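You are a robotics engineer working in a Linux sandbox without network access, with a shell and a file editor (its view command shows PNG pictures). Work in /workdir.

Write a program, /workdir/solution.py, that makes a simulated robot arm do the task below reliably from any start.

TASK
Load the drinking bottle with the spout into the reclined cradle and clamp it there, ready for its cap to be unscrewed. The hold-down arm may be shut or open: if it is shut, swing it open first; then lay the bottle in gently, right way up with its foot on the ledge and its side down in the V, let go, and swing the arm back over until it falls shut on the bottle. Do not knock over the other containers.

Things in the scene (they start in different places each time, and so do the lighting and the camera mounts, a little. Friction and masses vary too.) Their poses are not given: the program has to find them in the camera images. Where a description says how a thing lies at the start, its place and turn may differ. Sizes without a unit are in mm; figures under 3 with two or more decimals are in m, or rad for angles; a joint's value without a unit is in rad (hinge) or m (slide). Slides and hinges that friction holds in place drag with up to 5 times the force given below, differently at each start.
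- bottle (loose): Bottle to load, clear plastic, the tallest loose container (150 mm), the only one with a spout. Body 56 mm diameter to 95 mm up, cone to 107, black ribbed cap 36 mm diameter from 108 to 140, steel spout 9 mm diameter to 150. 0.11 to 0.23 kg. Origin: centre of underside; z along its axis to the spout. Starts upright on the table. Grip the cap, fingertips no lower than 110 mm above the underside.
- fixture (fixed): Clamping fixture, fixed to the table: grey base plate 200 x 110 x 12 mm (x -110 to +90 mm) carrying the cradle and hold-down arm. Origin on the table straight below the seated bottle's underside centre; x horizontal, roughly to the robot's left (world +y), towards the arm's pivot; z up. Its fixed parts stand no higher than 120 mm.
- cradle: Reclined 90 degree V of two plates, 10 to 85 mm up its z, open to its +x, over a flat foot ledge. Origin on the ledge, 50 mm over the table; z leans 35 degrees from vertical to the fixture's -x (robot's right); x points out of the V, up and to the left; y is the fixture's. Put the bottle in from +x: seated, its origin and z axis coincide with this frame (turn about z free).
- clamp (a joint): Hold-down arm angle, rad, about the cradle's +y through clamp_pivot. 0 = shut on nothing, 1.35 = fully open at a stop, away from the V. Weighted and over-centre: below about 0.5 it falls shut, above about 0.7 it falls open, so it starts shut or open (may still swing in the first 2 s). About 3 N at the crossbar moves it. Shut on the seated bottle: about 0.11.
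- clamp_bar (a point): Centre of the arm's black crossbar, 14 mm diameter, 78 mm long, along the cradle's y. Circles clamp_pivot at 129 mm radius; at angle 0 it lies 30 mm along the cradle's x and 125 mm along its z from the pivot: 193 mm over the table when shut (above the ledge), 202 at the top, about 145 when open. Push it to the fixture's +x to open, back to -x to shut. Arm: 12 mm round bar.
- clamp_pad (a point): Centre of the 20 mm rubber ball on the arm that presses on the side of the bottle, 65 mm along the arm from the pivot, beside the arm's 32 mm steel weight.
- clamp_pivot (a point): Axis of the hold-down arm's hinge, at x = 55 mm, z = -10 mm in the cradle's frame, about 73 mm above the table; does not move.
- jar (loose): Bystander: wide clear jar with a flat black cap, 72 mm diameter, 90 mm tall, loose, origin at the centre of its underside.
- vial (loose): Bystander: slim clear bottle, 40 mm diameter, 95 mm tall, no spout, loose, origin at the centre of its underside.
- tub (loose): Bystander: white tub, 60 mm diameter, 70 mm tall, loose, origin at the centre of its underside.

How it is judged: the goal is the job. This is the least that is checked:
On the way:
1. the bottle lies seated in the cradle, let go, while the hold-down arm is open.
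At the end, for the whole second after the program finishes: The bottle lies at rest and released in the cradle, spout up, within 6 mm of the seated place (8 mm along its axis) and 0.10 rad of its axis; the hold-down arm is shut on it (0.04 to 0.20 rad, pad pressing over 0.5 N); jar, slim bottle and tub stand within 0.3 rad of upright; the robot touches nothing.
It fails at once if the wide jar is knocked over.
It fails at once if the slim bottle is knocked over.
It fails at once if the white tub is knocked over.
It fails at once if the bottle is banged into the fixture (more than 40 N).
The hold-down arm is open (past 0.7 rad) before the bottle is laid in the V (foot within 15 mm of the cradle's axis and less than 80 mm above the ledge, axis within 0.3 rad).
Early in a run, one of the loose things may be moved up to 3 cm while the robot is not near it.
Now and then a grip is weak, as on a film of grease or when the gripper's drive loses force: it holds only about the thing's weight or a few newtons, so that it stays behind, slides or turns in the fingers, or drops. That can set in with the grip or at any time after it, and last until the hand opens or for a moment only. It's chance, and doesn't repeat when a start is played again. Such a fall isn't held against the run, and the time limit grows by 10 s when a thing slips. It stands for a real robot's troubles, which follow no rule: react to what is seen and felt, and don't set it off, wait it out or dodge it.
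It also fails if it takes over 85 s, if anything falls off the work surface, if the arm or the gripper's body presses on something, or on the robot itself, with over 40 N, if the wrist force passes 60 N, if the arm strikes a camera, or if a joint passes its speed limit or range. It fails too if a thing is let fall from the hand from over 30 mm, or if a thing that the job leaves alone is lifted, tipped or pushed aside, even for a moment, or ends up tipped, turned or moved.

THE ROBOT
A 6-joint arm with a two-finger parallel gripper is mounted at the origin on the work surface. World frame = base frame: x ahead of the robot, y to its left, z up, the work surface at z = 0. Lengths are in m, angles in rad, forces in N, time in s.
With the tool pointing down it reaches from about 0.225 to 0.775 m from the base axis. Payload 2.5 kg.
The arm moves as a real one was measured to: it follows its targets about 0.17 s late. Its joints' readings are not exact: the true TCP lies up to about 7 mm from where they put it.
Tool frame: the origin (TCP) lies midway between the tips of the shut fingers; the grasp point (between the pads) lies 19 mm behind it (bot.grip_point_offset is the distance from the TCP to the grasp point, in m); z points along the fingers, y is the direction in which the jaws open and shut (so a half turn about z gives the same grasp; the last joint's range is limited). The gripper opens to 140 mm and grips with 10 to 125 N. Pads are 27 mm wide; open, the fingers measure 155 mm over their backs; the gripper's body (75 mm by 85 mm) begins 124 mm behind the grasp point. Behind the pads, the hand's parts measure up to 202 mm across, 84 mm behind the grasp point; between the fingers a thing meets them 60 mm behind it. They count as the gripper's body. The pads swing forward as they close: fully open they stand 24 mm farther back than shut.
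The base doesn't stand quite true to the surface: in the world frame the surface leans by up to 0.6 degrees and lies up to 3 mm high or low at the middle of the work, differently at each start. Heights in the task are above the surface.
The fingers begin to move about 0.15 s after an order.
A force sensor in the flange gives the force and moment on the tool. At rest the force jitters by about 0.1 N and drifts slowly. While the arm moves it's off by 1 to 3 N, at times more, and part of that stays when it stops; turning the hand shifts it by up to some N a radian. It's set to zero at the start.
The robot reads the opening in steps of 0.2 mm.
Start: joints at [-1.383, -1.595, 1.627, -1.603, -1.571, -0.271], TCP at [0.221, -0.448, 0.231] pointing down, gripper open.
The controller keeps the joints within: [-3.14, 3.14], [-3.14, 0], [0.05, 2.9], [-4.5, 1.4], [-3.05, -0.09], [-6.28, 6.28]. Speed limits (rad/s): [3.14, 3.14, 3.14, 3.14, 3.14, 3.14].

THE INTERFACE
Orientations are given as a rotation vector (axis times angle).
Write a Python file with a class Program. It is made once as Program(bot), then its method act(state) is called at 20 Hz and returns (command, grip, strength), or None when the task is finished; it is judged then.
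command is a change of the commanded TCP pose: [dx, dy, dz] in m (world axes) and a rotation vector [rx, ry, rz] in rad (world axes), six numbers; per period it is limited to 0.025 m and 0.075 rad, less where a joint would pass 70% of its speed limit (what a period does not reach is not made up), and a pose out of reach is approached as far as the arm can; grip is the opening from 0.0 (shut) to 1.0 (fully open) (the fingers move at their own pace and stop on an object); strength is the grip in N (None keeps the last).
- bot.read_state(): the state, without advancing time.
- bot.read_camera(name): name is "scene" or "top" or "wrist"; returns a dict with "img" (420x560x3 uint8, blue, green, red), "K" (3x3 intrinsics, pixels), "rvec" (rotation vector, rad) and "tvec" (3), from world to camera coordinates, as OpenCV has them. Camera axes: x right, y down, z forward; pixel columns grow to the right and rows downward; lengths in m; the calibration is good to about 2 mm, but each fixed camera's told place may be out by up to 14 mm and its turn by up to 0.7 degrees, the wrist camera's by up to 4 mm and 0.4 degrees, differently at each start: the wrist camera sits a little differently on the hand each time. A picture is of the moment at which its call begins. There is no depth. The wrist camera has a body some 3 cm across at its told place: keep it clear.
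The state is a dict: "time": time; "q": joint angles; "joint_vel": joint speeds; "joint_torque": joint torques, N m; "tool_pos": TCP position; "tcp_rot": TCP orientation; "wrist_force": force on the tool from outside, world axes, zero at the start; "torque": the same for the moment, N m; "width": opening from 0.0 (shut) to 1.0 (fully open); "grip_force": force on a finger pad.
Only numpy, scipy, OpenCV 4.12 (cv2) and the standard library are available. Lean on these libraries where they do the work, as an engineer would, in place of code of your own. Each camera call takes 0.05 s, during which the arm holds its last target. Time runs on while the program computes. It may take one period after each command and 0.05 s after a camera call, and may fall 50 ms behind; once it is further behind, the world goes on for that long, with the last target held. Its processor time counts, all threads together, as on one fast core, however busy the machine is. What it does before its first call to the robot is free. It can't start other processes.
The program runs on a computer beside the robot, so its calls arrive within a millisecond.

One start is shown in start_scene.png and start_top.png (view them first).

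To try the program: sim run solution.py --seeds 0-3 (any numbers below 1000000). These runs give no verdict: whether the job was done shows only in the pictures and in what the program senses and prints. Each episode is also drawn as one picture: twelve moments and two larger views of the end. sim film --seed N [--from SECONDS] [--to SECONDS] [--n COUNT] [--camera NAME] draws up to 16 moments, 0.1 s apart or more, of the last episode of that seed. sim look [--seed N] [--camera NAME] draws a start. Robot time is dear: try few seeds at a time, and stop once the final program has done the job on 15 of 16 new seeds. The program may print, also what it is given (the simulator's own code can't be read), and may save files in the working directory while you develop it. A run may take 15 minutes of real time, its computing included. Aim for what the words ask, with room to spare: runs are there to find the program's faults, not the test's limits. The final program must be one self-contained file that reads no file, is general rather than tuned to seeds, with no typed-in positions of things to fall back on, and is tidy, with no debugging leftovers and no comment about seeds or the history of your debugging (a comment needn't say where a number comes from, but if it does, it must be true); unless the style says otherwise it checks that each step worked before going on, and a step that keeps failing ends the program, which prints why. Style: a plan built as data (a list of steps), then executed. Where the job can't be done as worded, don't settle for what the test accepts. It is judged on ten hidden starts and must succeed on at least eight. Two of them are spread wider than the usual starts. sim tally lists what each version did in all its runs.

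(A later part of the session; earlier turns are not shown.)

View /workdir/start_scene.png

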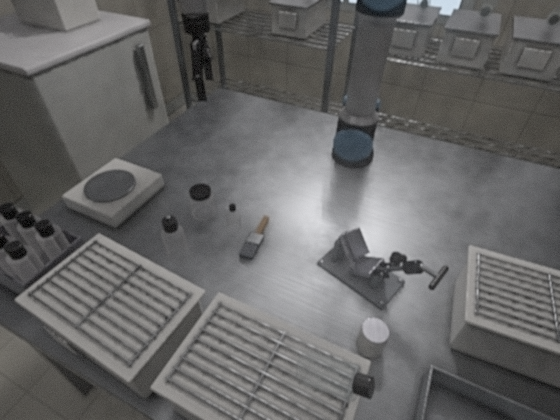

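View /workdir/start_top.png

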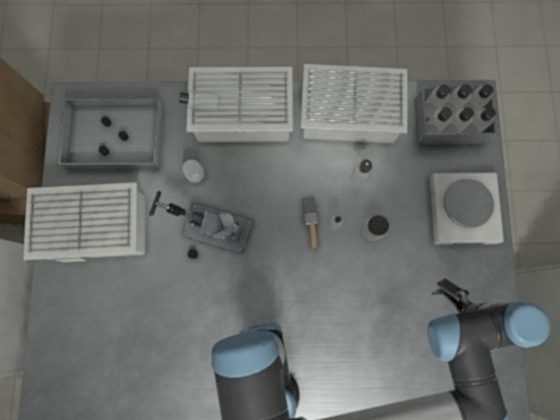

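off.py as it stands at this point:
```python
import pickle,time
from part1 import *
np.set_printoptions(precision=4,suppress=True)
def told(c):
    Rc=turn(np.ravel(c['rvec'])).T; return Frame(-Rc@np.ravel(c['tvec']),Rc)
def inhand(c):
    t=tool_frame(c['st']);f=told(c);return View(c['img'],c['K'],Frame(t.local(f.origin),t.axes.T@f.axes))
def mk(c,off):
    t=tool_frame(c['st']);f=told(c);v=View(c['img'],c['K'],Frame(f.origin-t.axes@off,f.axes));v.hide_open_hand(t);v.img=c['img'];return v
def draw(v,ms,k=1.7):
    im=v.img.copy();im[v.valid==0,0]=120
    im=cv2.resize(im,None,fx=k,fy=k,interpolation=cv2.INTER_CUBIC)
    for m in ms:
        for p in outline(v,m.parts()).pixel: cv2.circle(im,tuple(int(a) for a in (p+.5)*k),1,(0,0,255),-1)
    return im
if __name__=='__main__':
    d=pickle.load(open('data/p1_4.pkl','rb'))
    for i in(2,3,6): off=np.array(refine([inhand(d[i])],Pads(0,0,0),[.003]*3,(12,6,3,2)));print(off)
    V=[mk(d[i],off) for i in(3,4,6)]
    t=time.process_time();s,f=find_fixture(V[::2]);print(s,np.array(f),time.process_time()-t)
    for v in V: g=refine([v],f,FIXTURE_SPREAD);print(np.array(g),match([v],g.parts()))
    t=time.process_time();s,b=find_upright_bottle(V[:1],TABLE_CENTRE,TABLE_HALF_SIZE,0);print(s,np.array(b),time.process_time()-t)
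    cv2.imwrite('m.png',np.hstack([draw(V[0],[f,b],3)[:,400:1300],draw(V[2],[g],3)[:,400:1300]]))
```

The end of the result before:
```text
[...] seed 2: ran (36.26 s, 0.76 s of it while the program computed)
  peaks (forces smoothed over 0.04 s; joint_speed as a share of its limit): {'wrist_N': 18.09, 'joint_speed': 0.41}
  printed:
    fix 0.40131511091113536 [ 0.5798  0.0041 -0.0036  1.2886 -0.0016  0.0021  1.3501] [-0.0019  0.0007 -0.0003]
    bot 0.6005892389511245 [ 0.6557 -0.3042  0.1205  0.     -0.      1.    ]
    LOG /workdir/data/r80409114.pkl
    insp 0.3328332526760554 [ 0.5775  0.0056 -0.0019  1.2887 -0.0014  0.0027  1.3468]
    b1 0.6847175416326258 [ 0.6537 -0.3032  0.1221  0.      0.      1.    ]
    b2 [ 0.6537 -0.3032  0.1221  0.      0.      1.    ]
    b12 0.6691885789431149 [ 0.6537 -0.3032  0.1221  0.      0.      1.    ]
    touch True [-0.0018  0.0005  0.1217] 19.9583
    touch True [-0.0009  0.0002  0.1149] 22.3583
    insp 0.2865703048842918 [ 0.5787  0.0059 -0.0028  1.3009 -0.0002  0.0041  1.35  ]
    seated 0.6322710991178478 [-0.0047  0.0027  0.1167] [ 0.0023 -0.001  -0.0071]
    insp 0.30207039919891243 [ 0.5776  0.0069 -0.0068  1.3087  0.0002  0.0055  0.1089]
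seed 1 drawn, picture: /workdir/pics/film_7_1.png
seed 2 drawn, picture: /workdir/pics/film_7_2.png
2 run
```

```bash
cd /workdir; cat > show.py <<'E'
import sys,pickle,cv2,numpy as np
sh,log=pickle.load(open(sys.argv[1],'rb'))
I=[]
for i,c in enumerate(sh):
    if len(sys.argv)>2 and not int(sys.argv[2])<=i<int(sys.argv[3]): continue
    im=cv2.convertScaleAbs(c['img'],alpha=1.4);cv2.putText(im,'%d t=%.1f'%(i,c['st']['time']),(5,20),0,.6,(0,0,255),2);I.append(im)
while len(I)%4:I.append(I[0]*0)
cv2.imwrite('m.png',np.vstack([np.hstack(I[i:i+4]) for i in range(0,len(I),4)]))
E
python3 show.py data/r80410503.pkl; python3 -c "
import pickle,numpy as np
np.set_printoptions(precision=3,suppress=True,linewidth=200)
sh,log=pickle.load(open('data/r80410503.pkl','rb'))
for i,s in enumerate(log):
  t=s['time']
  if i%8==0 and t>8 or 28.9<t<30.1 or 31.7<t<32.9: print('%.2f'%t,s['tool_pos'],s['wrist_force'].round(1),s['torque'],round(s['width']*140,1),round(s['grip_force'],1))
"
```

View /workdir/m.png

View /workdir/pics/film_7_1.png

```text
8.16 [0.643 0.073 0.26 ] [-3.6  6.6  0.7] [-0.261 -0.114  0.059] 0.0 0.0
8.56 [0.643 0.074 0.26 ] [-4.1  5.6  0.8] [-0.302 -0.126  0.076] 0.0 0.0
8.96 [0.643 0.074 0.258] [-4.5  6.2  1.1] [-0.297 -0.118  0.061] 0.0 0.0
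9.36 [0.643 0.074 0.216] [-4.3  5.5  1. ] [-0.298 -0.116  0.066] 0.0 0.0
9.76 [0.643 0.074 0.171] [-4.3  6.1  0.7] [-0.306 -0.138  0.059] 0.0 0.0
10.16 [0.643 0.074 0.167] [-4.1  5.8  0.8] [-0.31  -0.133  0.069] 0.0 0.0
10.56 [0.64  0.081 0.17 ] [-3.1 -4.1 12.3] [-2.638 -0.109  0.242] -0.0 6.4
10.96 [0.634 0.101 0.179] [-6.5 -6.7 32.8] [-3.215  1.304  0.39 ] -0.0 13.4
11.36 [0.627 0.124 0.185] [-10.6  -0.6  44.2] [-1.831  2.543  0.196] -0.0 17.3
11.76 [0.619 0.149 0.185] [-9.3 10.8 40.1] [ 0.938  1.696 -0.007] 0.0 15.7
12.16 [0.611 0.172 0.179] [-10.5  21.5  36.9] [ 3.389  1.724 -0.015] 0.0 15.5
12.56 [0.606 0.187 0.173] [-7.9 25.8 27.9] [4.745 0.747 0.241] 0.0 12.6
12.96 [0.606 0.188 0.173] [-7.4 25.5 25. ] [4.804 0.535 0.295] 0.0 11.2
13.36 [0.605 0.185 0.199] [-4.3  7.3 -1.4] [0.546 0.183 0.062] 0.0 0.0
13.76 [0.605 0.185 0.251] [-4.3  7.4 -0.6] [0.528 0.173 0.064] 0.0 0.0
14.16 [0.605 0.185 0.26 ] [-4.5  7.6 -1.1] [0.552 0.171 0.067] 0.0 0.0
14.56 [0.611 0.168 0.257] [-5.3  9.9 -0.8] [0.609 0.197 0.066] 47.4 0.0
14.96 [0.639 0.085 0.246] [-4.4  5.4  0.8] [-0.353 -0.165  0.062] 139.9 0.0
15.36 [0.664 0.012 0.238] [-2.7  2.9  1.3] [-1.174 -0.436  0.069] 140.0 0.0
15.81 [0.666 0.005 0.237] [-3.5  5.   1.7] [-1.018 -0.392  0.065] 140.0 0.0
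16.21 [ 0.649 -0.038  0.236] [-3.7  5.4  1.1] [-0.897 -0.389  0.03 ] 140.0 0.0
16.61 [ 0.606 -0.147  0.234] [-3.4  5.1  1.1] [-0.695 -0.27   0.067] 140.0 0.0
17.01 [ 0.561 -0.258  0.232] [-3.6  5.8  1.4] [-0.46  -0.176  0.068] 140.0 0.0
17.41 [ 0.517 -0.369  0.23 ] [-4.5  6.1 -0. ] [-0.187 -0.071  0.069] 140.0 0.0
17.81 [ 0.482 -0.456  0.228] [-4.7  6.   0.2] [-0.105  0.074  0.079] 140.0 0.0
18.26 [ 0.478 -0.465  0.228] [-3.9  6.7  0.1] [0.016 0.006 0.054] 140.0 0.0
18.66 [ 0.475 -0.424  0.208] [-4.2  5.7  0.3] [-0.029 -0.001  0.074] 140.0 0.0
19.06 [ 0.47  -0.356  0.174] [-4.5  7.2 -0.5] [0.137 0.014 0.056] 140.0 0.0
19.51 [ 0.469 -0.352  0.172] [-3.9  6.5  0.5] [0.039 0.011 0.069] 140.0 0.0
19.91 [ 0.47  -0.352  0.152] [-4.1  6.8  0.5] [0.042 0.012 0.065] 69.9 0.0
20.31 [ 0.47  -0.352  0.119] [-4.2  6.8 -0.5] [0.03  0.013 0.073] 69.9 0.0
20.71 [ 0.47  -0.352  0.115] [-3.9  6.5  0.2] [0.05  0.004 0.069] 69.9 0.0
21.11 [ 0.47  -0.352  0.115] [-4.3  6.6  5.1] [0.174 0.081 0.06 ] 32.3 78.4
21.56 [ 0.47  -0.352  0.119] [-4.2  6.5 -1.9] [0.024 0.009 0.07 ] 32.3 78.4
21.96 [ 0.47  -0.352  0.166] [-4.4  6.9 -1.9] [0.021 0.013 0.08 ] 32.3 78.4
22.36 [ 0.47  -0.352  0.224] [-4.3  6.5 -0.9] [0.022 0.011 0.068] 32.3 78.4
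22.76 [ 0.47  -0.352  0.243] [-4.1  6.6 -1.3] [0.021 0.006 0.06 ] 32.3 78.4
23.21 [ 0.473 -0.347  0.244] [-4.2  6.1 -1.4] [-0.094  0.071  0.065] 32.3 78.4
23.61 [ 0.503 -0.292  0.246] [-4.4  6.  -0.6] [-0.223 -0.063  0.068] 32.3 78.4
24.01 [ 0.541 -0.221  0.249] [-4.1  6.5 -0.3] [-0.493 -0.17   0.073] 32.3 78.4
24.41 [ 0.578 -0.151  0.253] [-3.8  5.4 -0.5] [-0.759 -0.282  0.064] 32.3 78.4
24.81 [ 0.616 -0.081  0.256] [-2.9  5.1 -0.1] [-1.024 -0.366  0.057] 32.3 78.4
25.21 [ 0.653 -0.013  0.259] [-3.2  4.7  0.6] [-1.195 -0.505  0.026] 32.3 78.5
25.61 [0.664 0.009 0.26 ] [-3.4  4.5  0.5] [-1.321 -0.492  0.059] 32.3 78.5
26.06 [0.664 0.01  0.258] [-2.5  3.9  0.6] [-1.328 -0.468  0.055] 32.3 78.5
26.46 [0.661 0.018 0.234] [-3.4  4.5  0.6] [-1.329 -0.488  0.063] 32.3 78.5
26.86 [0.658 0.028 0.204] [-3.4  4.5  0.8] [-1.34  -0.488  0.069] 32.3 78.5
27.26 [0.655 0.036 0.174] [-3.8  4.3  0.7] [-1.308 -0.47   0.06 ] 32.3 78.5
27.66 [0.655 0.036 0.153] [-3.7  4.1  0.1] [-1.373 -0.497  0.082] 32.3 78.5
28.11 [0.655 0.035 0.152] [-3.4  4.5  0.9] [-1.313 -0.468  0.067] 32.3 78.5
28.51 [0.656 0.034 0.151] [-3.3  4.3  0.8] [-1.325 -0.497  0.069] 32.3 78.5
28.91 [0.656 0.033 0.15 ] [-3.5  4.4  0.4] [-1.335 -0.484  0.061] 32.3 78.5
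28.96 [0.656 0.032 0.15 ] [-3.2  4.7  0.5] [-1.34  -0.482  0.071] 32.3 78.5
29.01 [0.657 0.032 0.149] [-3.3  4.9  0.6] [-1.327 -0.488  0.075] 32.3 78.5
29.06 [0.657 0.032 0.149] [-3.4  4.9  0.3] [-1.246 -0.505  0.04 ] 32.3 78.5
29.11 [0.657 0.032 0.149] [-3.1  5.2  0.6] [-1.125 -0.514 -0.009] 32.3 78.5
29.16 [0.657 0.032 0.149] [-2.9  5.7  0.6] [-0.998 -0.535 -0.06 ] 32.3 78.5
29.21 [0.657 0.031 0.149] [-2.9  5.7  1. ] [-0.867 -0.565 -0.112] 32.3 78.5
29.26 [0.657 0.031 0.149] [-3.   5.8  1.1] [-0.726 -0.594 -0.154] 32.3 78.5
29.31 [0.657 0.031 0.149] [-3.   6.2  1.8] [-0.524 -0.609 -0.218] 32.3 78.5
29.36 [0.657 0.031 0.149] [-2.7  6.6  1.7] [-0.318 -0.624 -0.282] 32.3 78.5
29.41 [0.657 0.031 0.148] [-2.7  7.6  2.2] [-0.103 -0.646 -0.35 ] 32.3 78.5
29.46 [0.657 0.031 0.148] [-2.8  7.7  3.5] [ 0.229 -0.456 -0.289] 32.3 78.5
29.51 [0.657 0.031 0.148] [-3.2  8.3  4.2] [ 0.517 -0.299 -0.236] 32.3 78.5
29.56 [0.657 0.031 0.148] [-2.1  4.6  0.7] [-1.079 -0.661 -0.094] 32.3 78.4
29.61 [0.657 0.03  0.148] [-2.4  6.   2.3] [-0.565 -0.651 -0.224] 32.3 78.2
29.66 [0.657 0.03  0.148] [-2.6  6.   1.4] [-0.724 -0.637 -0.174] 33.9 43.4
29.71 [0.657 0.03  0.148] [-2.6  5.9  2. ] [-0.68  -0.609 -0.178] 34.2 35.4
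29.76 [0.657 0.03  0.148] [-2.8  5.7  1.6] [-0.661 -0.611 -0.17 ] 34.2 34.4
29.81 [0.658 0.03  0.148] [-3.   5.8  1.9] [-0.677 -0.614 -0.16 ] 34.2 34.3
29.86 [0.658 0.03  0.148] [-2.7  5.9  2.1] [-0.671 -0.602 -0.161] 34.2 34.3
29.91 [0.658 0.03  0.148] [-2.6  5.8  2. ] [-0.67  -0.614 -0.177] 34.2 34.3
29.96 [0.658 0.03  0.148] [-2.7  5.9  1.8] [-0.67  -0.612 -0.167] 34.2 34.3
30.01 [0.657 0.03  0.148] [-2.5  5.8  1.2] [-0.924 -0.757 -0.195] 34.2 34.3
30.06 [0.657 0.03  0.148] [-2.7  5.3  1.1] [-0.999 -0.705 -0.156] 34.2 34.3
30.11 [0.657 0.03  0.148] [-3.1  5.2  1.2] [-0.997 -0.706 -0.145] 34.2 34.2
30.51 [0.657 0.031 0.148] [-2.7  5.1  1. ] [-0.99  -0.621 -0.107] 34.2 34.1
30.91 [0.657 0.032 0.147] [-2.4  5.2  1.2] [-0.963 -0.617 -0.117] 34.2 34.1
31.31 [0.656 0.033 0.145] [-2.9  4.8  1.3] [-0.944 -0.642 -0.124] 34.2 34.1
31.71 [0.656 0.034 0.143] [-2.8  5.3  1.1] [-0.908 -0.655 -0.139] 34.2 34.1
31.76 [0.656 0.034 0.143] [-2.6  5.4  1.5] [-0.909 -0.656 -0.139] 34.2 34.1
31.81 [0.656 0.034 0.143] [-2.9  5.2  1.1] [-0.89  -0.644 -0.137] 34.2 34.1
31.86 [0.656 0.034 0.143] [-3.4  5.   1.5] [-0.881 -0.656 -0.14 ] 34.2 34.1
31.91 [0.656 0.034 0.143] [-2.7  5.6  1.4] [-0.889 -0.665 -0.141] 34.2 34.1
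31.96 [0.656 0.035 0.142] [-2.8  5.5  1.6] [-0.887 -0.651 -0.154] 34.2 34.1
32.01 [0.656 0.035 0.142] [-2.9  5.2  1.6] [-0.879 -0.656 -0.155] 34.2 34.1
32.06 [0.656 0.035 0.142] [-2.7  5.1  1.4] [-0.887 -0.656 -0.156] 34.2 34.1
32.11 [0.656 0.035 0.142] [-2.4  3.8  4.6] [-0.715 -0.52  -0.103] 34.2 34.4
32.16 [0.656 0.035 0.142] [-2.9  2.9  5.3] [-0.718 -0.416 -0.033] 34.2 34.5
32.21 [0.656 0.035 0.142] [-2.7  2.9  5.7] [-0.763 -0.397 -0.005] 34.2 34.6
32.26 [0.656 0.035 0.142] [-2.8  2.9  5.2] [-0.805 -0.425  0.005] 34.2 34.6
32.31 [0.656 0.035 0.142] [-2.7  2.9  5.5] [-0.802 -0.406 -0.005] 34.2 34.7
32.36 [0.656 0.035 0.141] [-3.   2.7  5.7] [-0.81  -0.416  0.002] 34.2 34.7
32.41 [0.656 0.035 0.141] [-2.9  3.   5.5] [-0.814 -0.419 -0.005] 34.2 34.7
32.46 [0.656 0.035 0.141] [-3.   2.9  5.5] [-0.81  -0.42   0.005] 34.2 34.8
32.51 [0.656 0.035 0.141] [-2.7  2.7  6. ] [-0.813 -0.409  0.007] 34.2 34.8
32.56 [0.656 0.035 0.141] [-2.7  2.8  5.1] [-0.827 -0.431 -0.001] 34.2 34.7
32.61 [0.656 0.035 0.142] [-2.9  4.7  1.9] [-0.989 -0.633 -0.111] 34.2 34.5
32.66 [0.656 0.035 0.142] [-3.   5.1  1.1] [-1.003 -0.645 -0.13 ] 34.2 34.4
32.71 [0.656 0.035 0.142] [-3.4  5.4  0.9] [-1.003 -0.621 -0.091] 34.2 34.4
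32.76 [0.656 0.035 0.142] [-3.3  5.3  1. ] [-1.014 -0.611 -0.084] 34.2 34.4
32.81 [0.656 0.035 0.142] [-3.   5.4  0.9] [-1.013 -0.617 -0.083] 34.2 34.4
32.86 [0.656 0.035 0.142] [-3.2  4.9  0.9] [-1.016 -0.634 -0.095] 34.2 34.4
32.91 [0.656 0.035 0.142] [-3.   5.3  0.8] [-1.02  -0.661 -0.101] 34.2 34.4
33.36 [0.656 0.035 0.142] [-3.8  4.5  2.4] [-1.022 -0.394  0.08 ] 69.9 0.0
33.76 [0.656 0.034 0.144] [-3.6  4.8  1.1] [-1.027 -0.38   0.066] 69.9 0.0
34.16 [0.662 0.016 0.17 ] [-3.8  4.2  1.7] [-1.033 -0.383  0.066] 69.9 0.0
34.56 [0.665 0.008 0.184] [-3.6  4.3  1.9] [-1.029 -0.383  0.057] 69.9 0.0
34.96 [0.665 0.007 0.193] [-3.7  3.9  1.1] [-1.093 -0.393  0.075] 92.3 0.0
35.36 [0.666 0.004 0.239] [-3.6  4.5  1.8] [-0.994 -0.36   0.065] 140.0 0.0
35.81 [0.666 0.004 0.243] [-3.1  3.9  1.3] [-1.126 -0.421  0.068] 140.0 0.0
36.21 [0.65  0.055 0.258] [-3.2  3.9  0.5] [-0.756 -0.303  0.07 ] 42.6 0.0
36.61 [0.614 0.159 0.259] [-5.7  6.8  0.5] [ 0.127 -0.001  0.067] 0.0 0.0
37.01 [0.582 0.252 0.259] [-5.3  8.8 -1.2] [1.056 0.341 0.039] 0.0 0.0
37.41 [0.577 0.268 0.26 ] [-4.2  7.7 -2.1] [0.957 0.319 0.049] 0.0 0.0
37.81 [0.577 0.268 0.26 ] [-4.2  7.7 -1.9] [0.946 0.327 0.055] 0.0 0.0
38.21 [0.578 0.268 0.248] [-4.1  7.6 -1.6] [0.918 0.306 0.039] 0.0 0.0
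38.61 [0.578 0.268 0.193] [-4.3  7.6 -2.1] [0.963 0.324 0.055] 0.0 0.0
39.01 [0.577 0.268 0.135] [-5.2  8.3 -2. ] [0.984 0.334 0.067] 0.0 0.0
39.41 [0.577 0.268 0.114] [-4.7  7.7 -1.7] [0.96  0.327 0.055] 0.0 0.0
39.81 [0.578 0.267 0.115] [-4.6  8.3 -1.9] [0.99  0.326 0.047] 0.0 0.0
40.21 [0.582 0.255 0.127] [-8.  14.3 -0.4] [ 2.306  1.018 -0.074] -0.0 2.5
40.61 [0.587 0.241 0.146] [-6.6 11.9  0.6] [ 1.773  0.76  -0.034] 0.0 1.9
41.01 [0.593 0.223 0.161] [-5.4 10.8  0.5] [1.17  0.507 0.02 ] 0.0 1.1
41.41 [0.599 0.204 0.173] [-5.5  8.6  0.8] [0.705 0.329 0.039] 0.0 0.6
41.81 [0.607 0.182 0.181] [-5.2  7.7  0.5] [0.333 0.16  0.052] 0.0 0.3
42.21 [0.613 0.165 0.184] [-4.3  6.5  0.4] [ 0.001 -0.018  0.085] 0.0 0.0
42.61 [0.613 0.163 0.185] [-4.6  7.   0.3] [ 0.026 -0.012  0.07 ] 0.0 0.0
43.01 [0.613 0.163 0.208] [-4.3  6.2 -0.6] [ 0.032 -0.014  0.071] 0.0 0.0
43.41 [0.613 0.163 0.255] [-4.5  6.7  0.7] [ 0.021 -0.007  0.063] 0.0 0.0
43.81 [0.613 0.163 0.26 ] [-4.   6.6 -0.4] [ 0.022 -0.006  0.066] 0.0 0.0
44.21 [0.624 0.132 0.256] [-5.2  8.1  1.3] [ 0.031 -0.012  0.062] 59.8 0.0
44.61 [0.658 0.032 0.243] [-3.1  3.5  1.7] [-1.076 -0.418  0.073] 140.0 0.0
45.01 [0.667 0.006 0.24 ] [-3.4  4.5  1.8] [-1.021 -0.386  0.054] 140.0 0.0
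```

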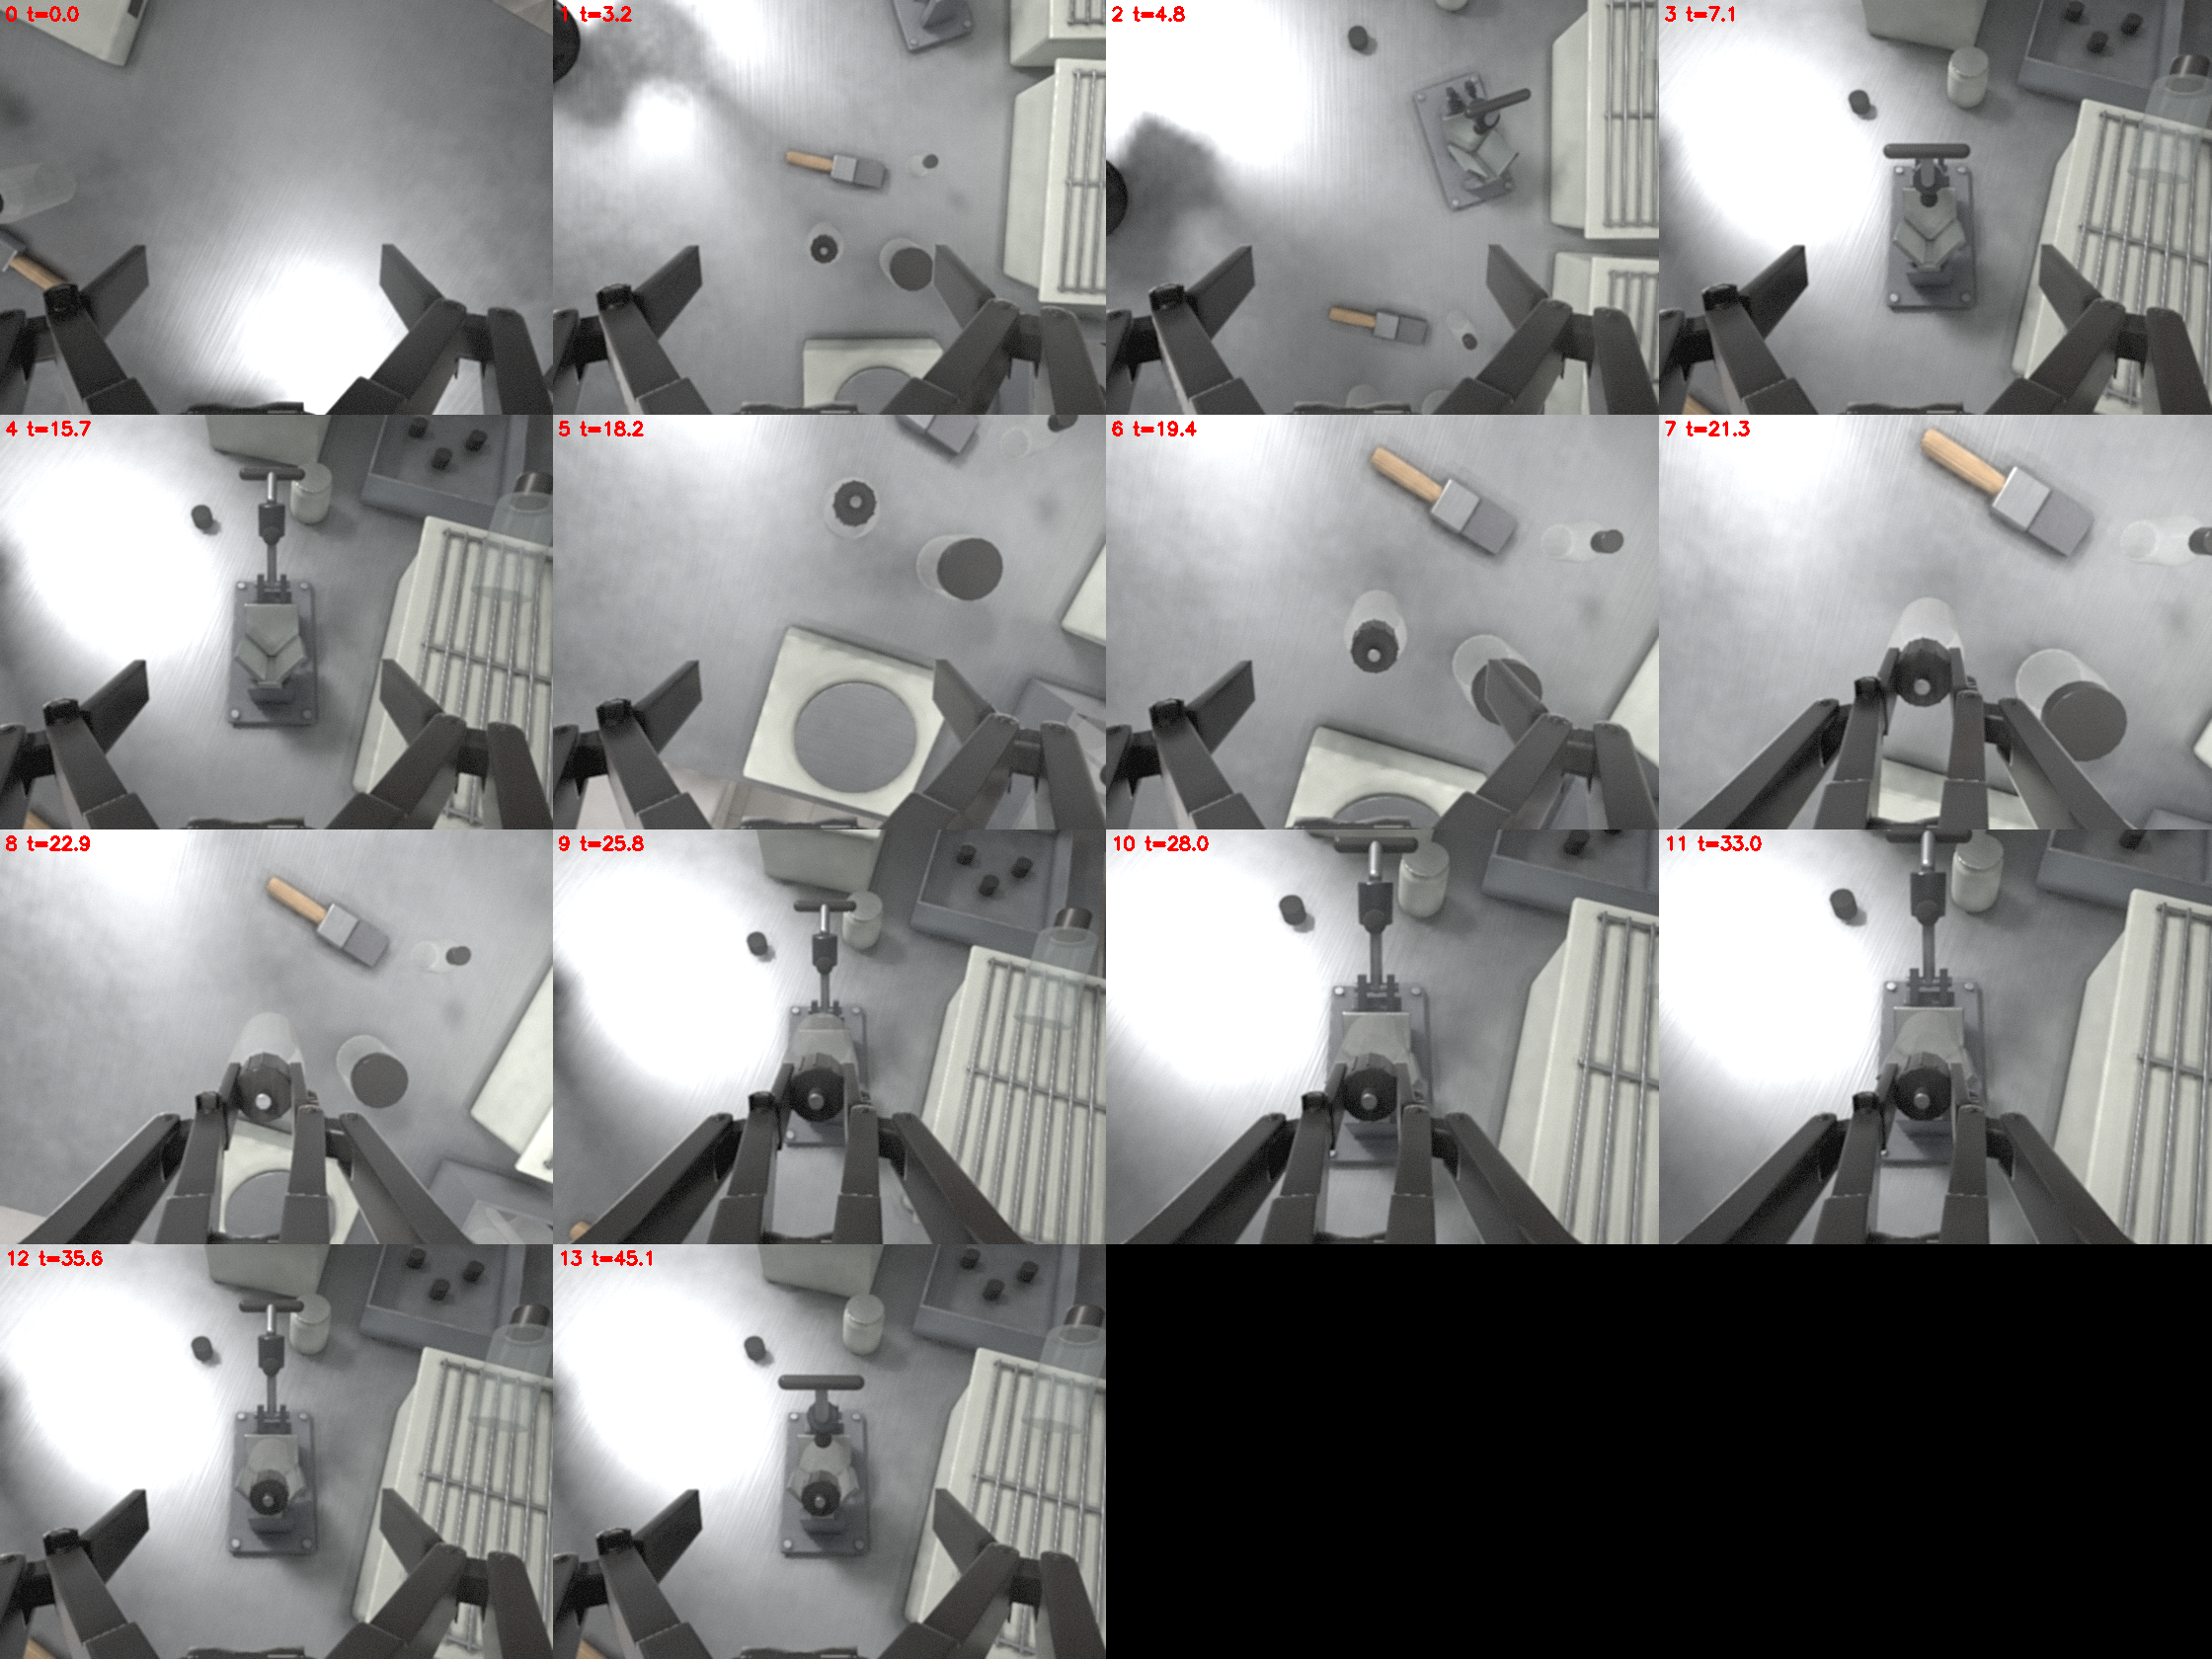

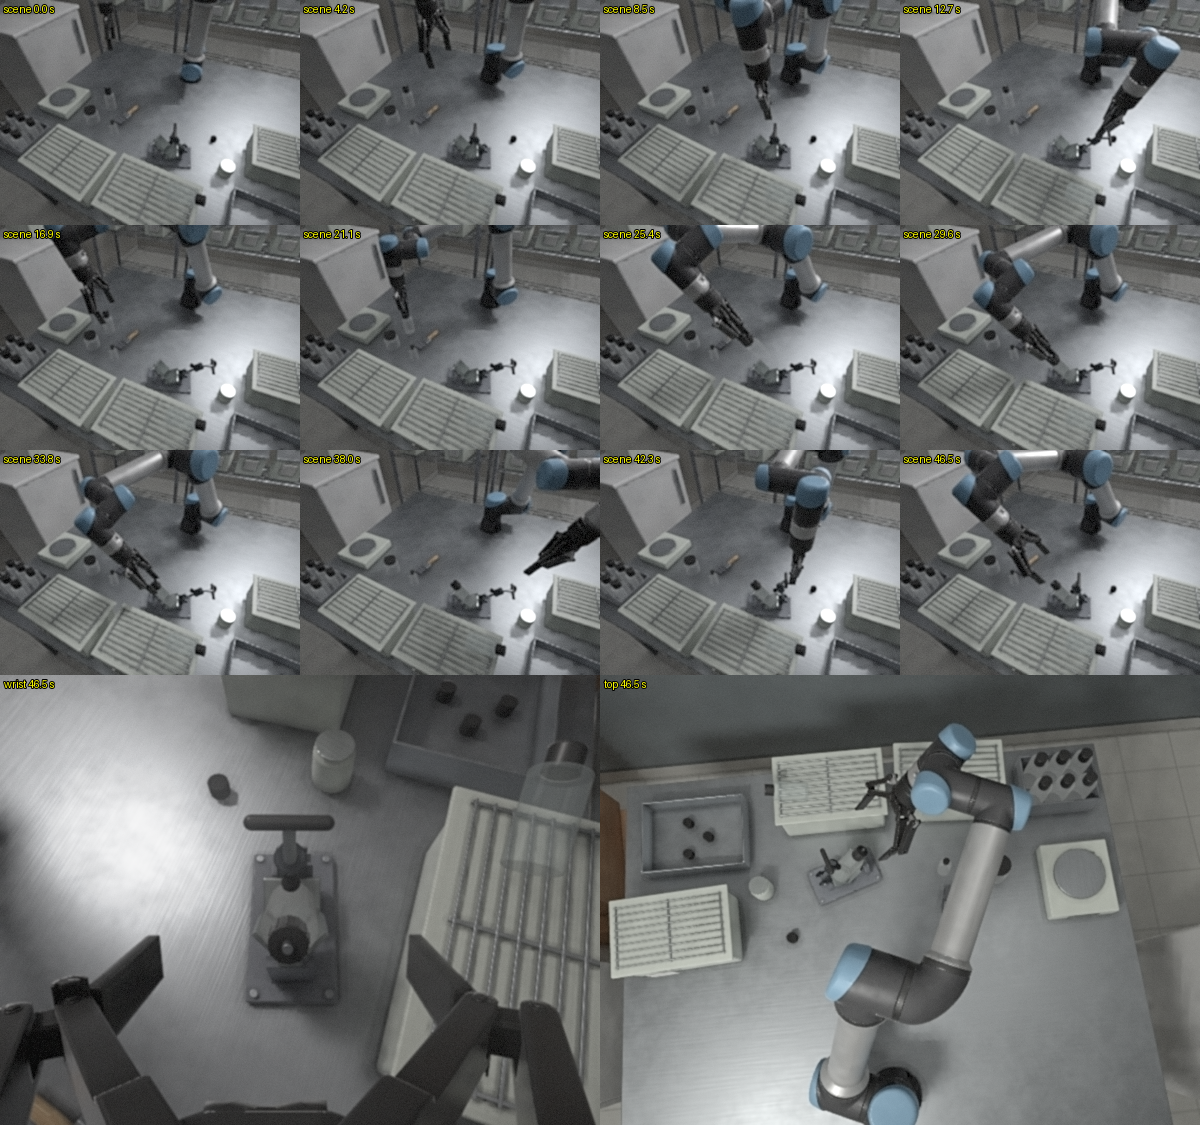

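```bash
cd /workdir; cat > o2.py <<'E'
from off import *
I=[];J=[]
for fn,idx,f,hh in(('r80410503',(3,4,13),[0.6347,0.0963,-0.0018,1.8937,0,0,1.35],(7,9)),('r80409114',(3,11,12),[0.5775,0.0056,-0.0019,1.2887,0,0,1.35],(6,7,8,10))):
    sh,log=pickle.load(open(f'data/{fn}.pkl','rb'))
    off=np.array(refine([inhand(sh[0])],Pads(0,0,0),[.003]*3,(12,6,3,2)))
    for i in idx:
        v=mk(sh[i],off);g=max((Fixture(*f)._replace(clamp=a) for a in(0,.11,1.35)),key=lambda f:match([v],f.parts()))
        g=refine([v],g,FIXTURE_SPREAD);print(np.array(g),np.array([match([v],[p]) for p in g.parts()]))
        v.img=cv2.convertScaleAbs(v.img,alpha=1.6);I.append(draw(v,[g],3)[120:1020,660:1000])
    for i in hh: J.append(cv2.resize(cv2.convertScaleAbs(sh[i]['img'],alpha=1.8),None,fx=3,fy=3,interpolation=cv2.INTER_CUBIC)[500:1000,660:1000])
cv2.imwrite('m.png',np.vstack([np.hstack(I),np.hstack(J)]))
for s in log:
    t=s['time']
    if 19<t<20.2 or 21.7<t<22.7: print('%.2f'%t,s['tool_pos'],s['wrist_force'].round(1),s['torque'],round(s['width']*140,1),round(s['grip_force'],1))
E
python3 o2.py
```

View /workdir/m.png

```text
[ 0.6345  0.097  -0.0022  1.8982  0.0014  0.003   0.0003] [-0.0631  0.0947  0.0996  0.4717  0.8325  0.1523  0.6448]
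[ 0.6349  0.0962 -0.0015  1.8925  0.0003  0.0013  1.3501] [-0.0699  0.2875  0.1363  0.4731  0.3737  0.6772  0.2606]
[ 0.6347  0.098  -0.0018  1.9077  0.0018  0.0041  0.1103] [-0.116   0.3118 -0.1472  0.053   0.8408  0.3191  0.674 ]
[ 0.5773  0.0057 -0.0019  1.2887  0.0002  0.0009  1.3501] [-0.2778  0.3296  0.132   0.092   0.8607  0.6626  0.1448]
[ 0.5789  0.0059 -0.0028  1.3042  0.0012  0.0014  1.35  ] [-0.3132  0.508  -0.0478 -0.1348  0.8481  0.6769  0.1968]
[ 0.5776  0.007  -0.0062  1.3088  0.0005  0.0018  0.1101] [-0.1785  0.3087 -0.1462 -0.2058  0.7497  0.4527  0.6909]
19.01 [ 0.558  -0.0604  0.1487] [-2.   1.8 -0.9] [-1.4044  0.3698  0.0031] 32.3 79.0
19.06 [ 0.558  -0.0606  0.1486] [-2.1  1.8 -0.8] [-1.4109  0.3711  0.0053] 32.3 79.0
19.11 [ 0.5579 -0.0608  0.1485] [-1.7  1.8 -0.8] [-1.4077  0.3703  0.0001] 32.3 79.0
19.16 [ 0.5579 -0.061   0.1483] [-2.1  1.9 -1. ] [-1.4127  0.3721  0.0027] 32.3 79.0
19.21 [ 0.5578 -0.0612  0.1482] [-2.2  2.3 -0.5] [-1.2612  0.4059  0.0636] 32.3 79.0
19.26 [ 0.5577 -0.0613  0.148 ] [-2.3  2.  -0.3] [-1.1096  0.4424  0.1204] 32.3 79.0
19.31 [ 0.5577 -0.0615  0.1479] [-2.3  2.7 -0.1] [-0.9345  0.4835  0.1836] 32.3 79.0
19.36 [ 0.5576 -0.0616  0.1478] [-2.7  3.4  0.2] [-0.6044  0.5553  0.3165] 32.3 79.1
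19.41 [ 0.5575 -0.0617  0.1477] [-3.1  3.9  0.6] [-0.3454  0.6263  0.4146] 32.3 79.1
19.46 [ 0.5575 -0.0618  0.1475] [-3.   4.5  1.2] [-0.073   0.6889  0.5303] 32.3 79.1
19.51 [ 0.5574 -0.0619  0.1474] [-3.6  5.2  1.7] [0.198  0.7602 0.6369] 32.3 79.1
19.56 [ 0.5573 -0.062   0.1473] [-4.1  5.8  2. ] [0.4713 0.8208 0.7376] 32.3 79.2
19.61 [ 0.5572 -0.0622  0.1472] [-4.5  6.2  2.7] [0.7274 0.8897 0.841 ] 32.3 79.2
19.66 [ 0.5572 -0.0622  0.1471] [-4.5  6.6  3.1] [0.9471 0.9544 0.9267] 32.3 79.2
19.71 [ 0.5571 -0.0623  0.147 ] [-4.9  6.6  3.4] [1.0518 0.9785 0.9712] 32.3 79.2
19.76 [ 0.5571 -0.0623  0.147 ] [-4.8  6.8  3.8] [1.1367 0.9988 1.0038] 32.3 79.2
19.81 [ 0.5571 -0.0623  0.147 ] [-5.1  7.3  3.4] [1.1886 0.981  1.0017] 32.3 79.2
19.86 [ 0.5571 -0.0623  0.147 ] [-5.   6.9  3.5] [1.2152 0.9882 1.0122] 32.3 79.2
19.91 [ 0.5571 -0.0623  0.147 ] [-4.8  6.9  3.5] [1.2279 0.9938 1.0209] 32.3 79.2
19.96 [ 0.5571 -0.0623  0.147 ] [-4.8  7.3  3.7] [1.2262 0.979  1.0161] 32.3 79.2
20.01 [ 0.5571 -0.0623  0.147 ] [-5.1  7.   3.5] [1.2034 0.9873 1.02  ] 32.3 79.2
20.06 [ 0.5571 -0.0622  0.147 ] [-4.5  6.7  2. ] [0.7719 0.9582 0.8857] 32.3 79.1
20.11 [ 0.5571 -0.062   0.1471] [-4.4  6.   0.5] [0.3061 1.009  0.7955] 32.3 79.1
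20.16 [ 0.5572 -0.0619  0.1472] [-4.3  5.3  0.1] [0.0268 1.0223 0.7456] 32.3 79.1
21.71 [ 0.5583 -0.0587  0.1428] [-4.1  4.2  2. ] [0.0201 0.9599 0.6978] 32.3 79.1
21.76 [ 0.5583 -0.0585  0.1426] [-4.3  4.3  1.9] [0.0196 0.9498 0.6975] 32.3 79.1
21.81 [ 0.5583 -0.0584  0.1424] [-4.6  4.3  1.7] [0.0215 0.9636 0.7048] 32.3 79.1
21.86 [ 0.5584 -0.0582  0.1422] [-4.3  4.1  2.1] [0.0349 0.9722 0.7067] 32.3 79.1
21.91 [ 0.5584 -0.0581  0.142 ] [-5.   3.1  3.1] [0.1247 1.0008 0.7411] 32.3 79.2
21.96 [ 0.5585 -0.0581  0.1419] [-7.1  1.5  8.4] [0.6473 1.5159 1.1677] 32.3 79.9
22.01 [ 0.5586 -0.058   0.1419] [-8.6  0.2 11.9] [0.9687 1.8373 1.4322] 32.3 80.2
22.06 [ 0.5586 -0.058   0.1419] [-9.6 -0.5 13.6] [1.1687 2.0664 1.6289] 32.3 80.4
22.11 [ 0.5586 -0.058   0.1419] [-10.5  -0.6  14.9] [1.285  2.2028 1.7273] 32.3 80.5
22.16 [ 0.5586 -0.058   0.1419] [-11.   -1.3  15.3] [1.3352 2.2748 1.7866] 32.3 80.6
22.21 [ 0.5586 -0.058   0.1419] [-10.6  -1.   15.9] [1.3721 2.3149 1.8355] 32.3 80.6
22.26 [ 0.5586 -0.058   0.1419] [-11.   -1.3  16.1] [1.3905 2.3482 1.8471] 32.3 80.7
22.31 [ 0.5587 -0.058   0.1419] [-10.8  -1.   16.2] [1.3912 2.3526 1.8534] 32.3 80.7
22.36 [ 0.5587 -0.058   0.1419] [-11.2  -1.3  16.2] [1.4006 2.3581 1.863 ] 32.3 80.7
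22.41 [ 0.5587 -0.058   0.1419] [-10.9  -1.3  15.7] [1.3648 2.3267 1.8222] 32.3 80.6
22.46 [ 0.5586 -0.0581  0.1419] [-8.4  1.2 10.1] [0.8615 1.8255 1.4188] 32.3 80.2
22.51 [ 0.5585 -0.0581  0.142 ] [-5.9  3.   5.3] [0.4084 1.2888 0.9844] 32.3 79.5
22.56 [ 0.5585 -0.0581  0.142 ] [-4.7  3.8  2.6] [0.1678 1.0333 0.7898] 32.3 79.3
22.61 [ 0.5584 -0.0581  0.142 ] [-4.3  4.1  1.4] [0.0285 0.9024 0.667 ] 32.3 79.1
22.66 [ 0.5584 -0.0581  0.142 ] [-3.6  4.2  0.7] [-0.0764  0.8335  0.5993] 32.3 79.1
```

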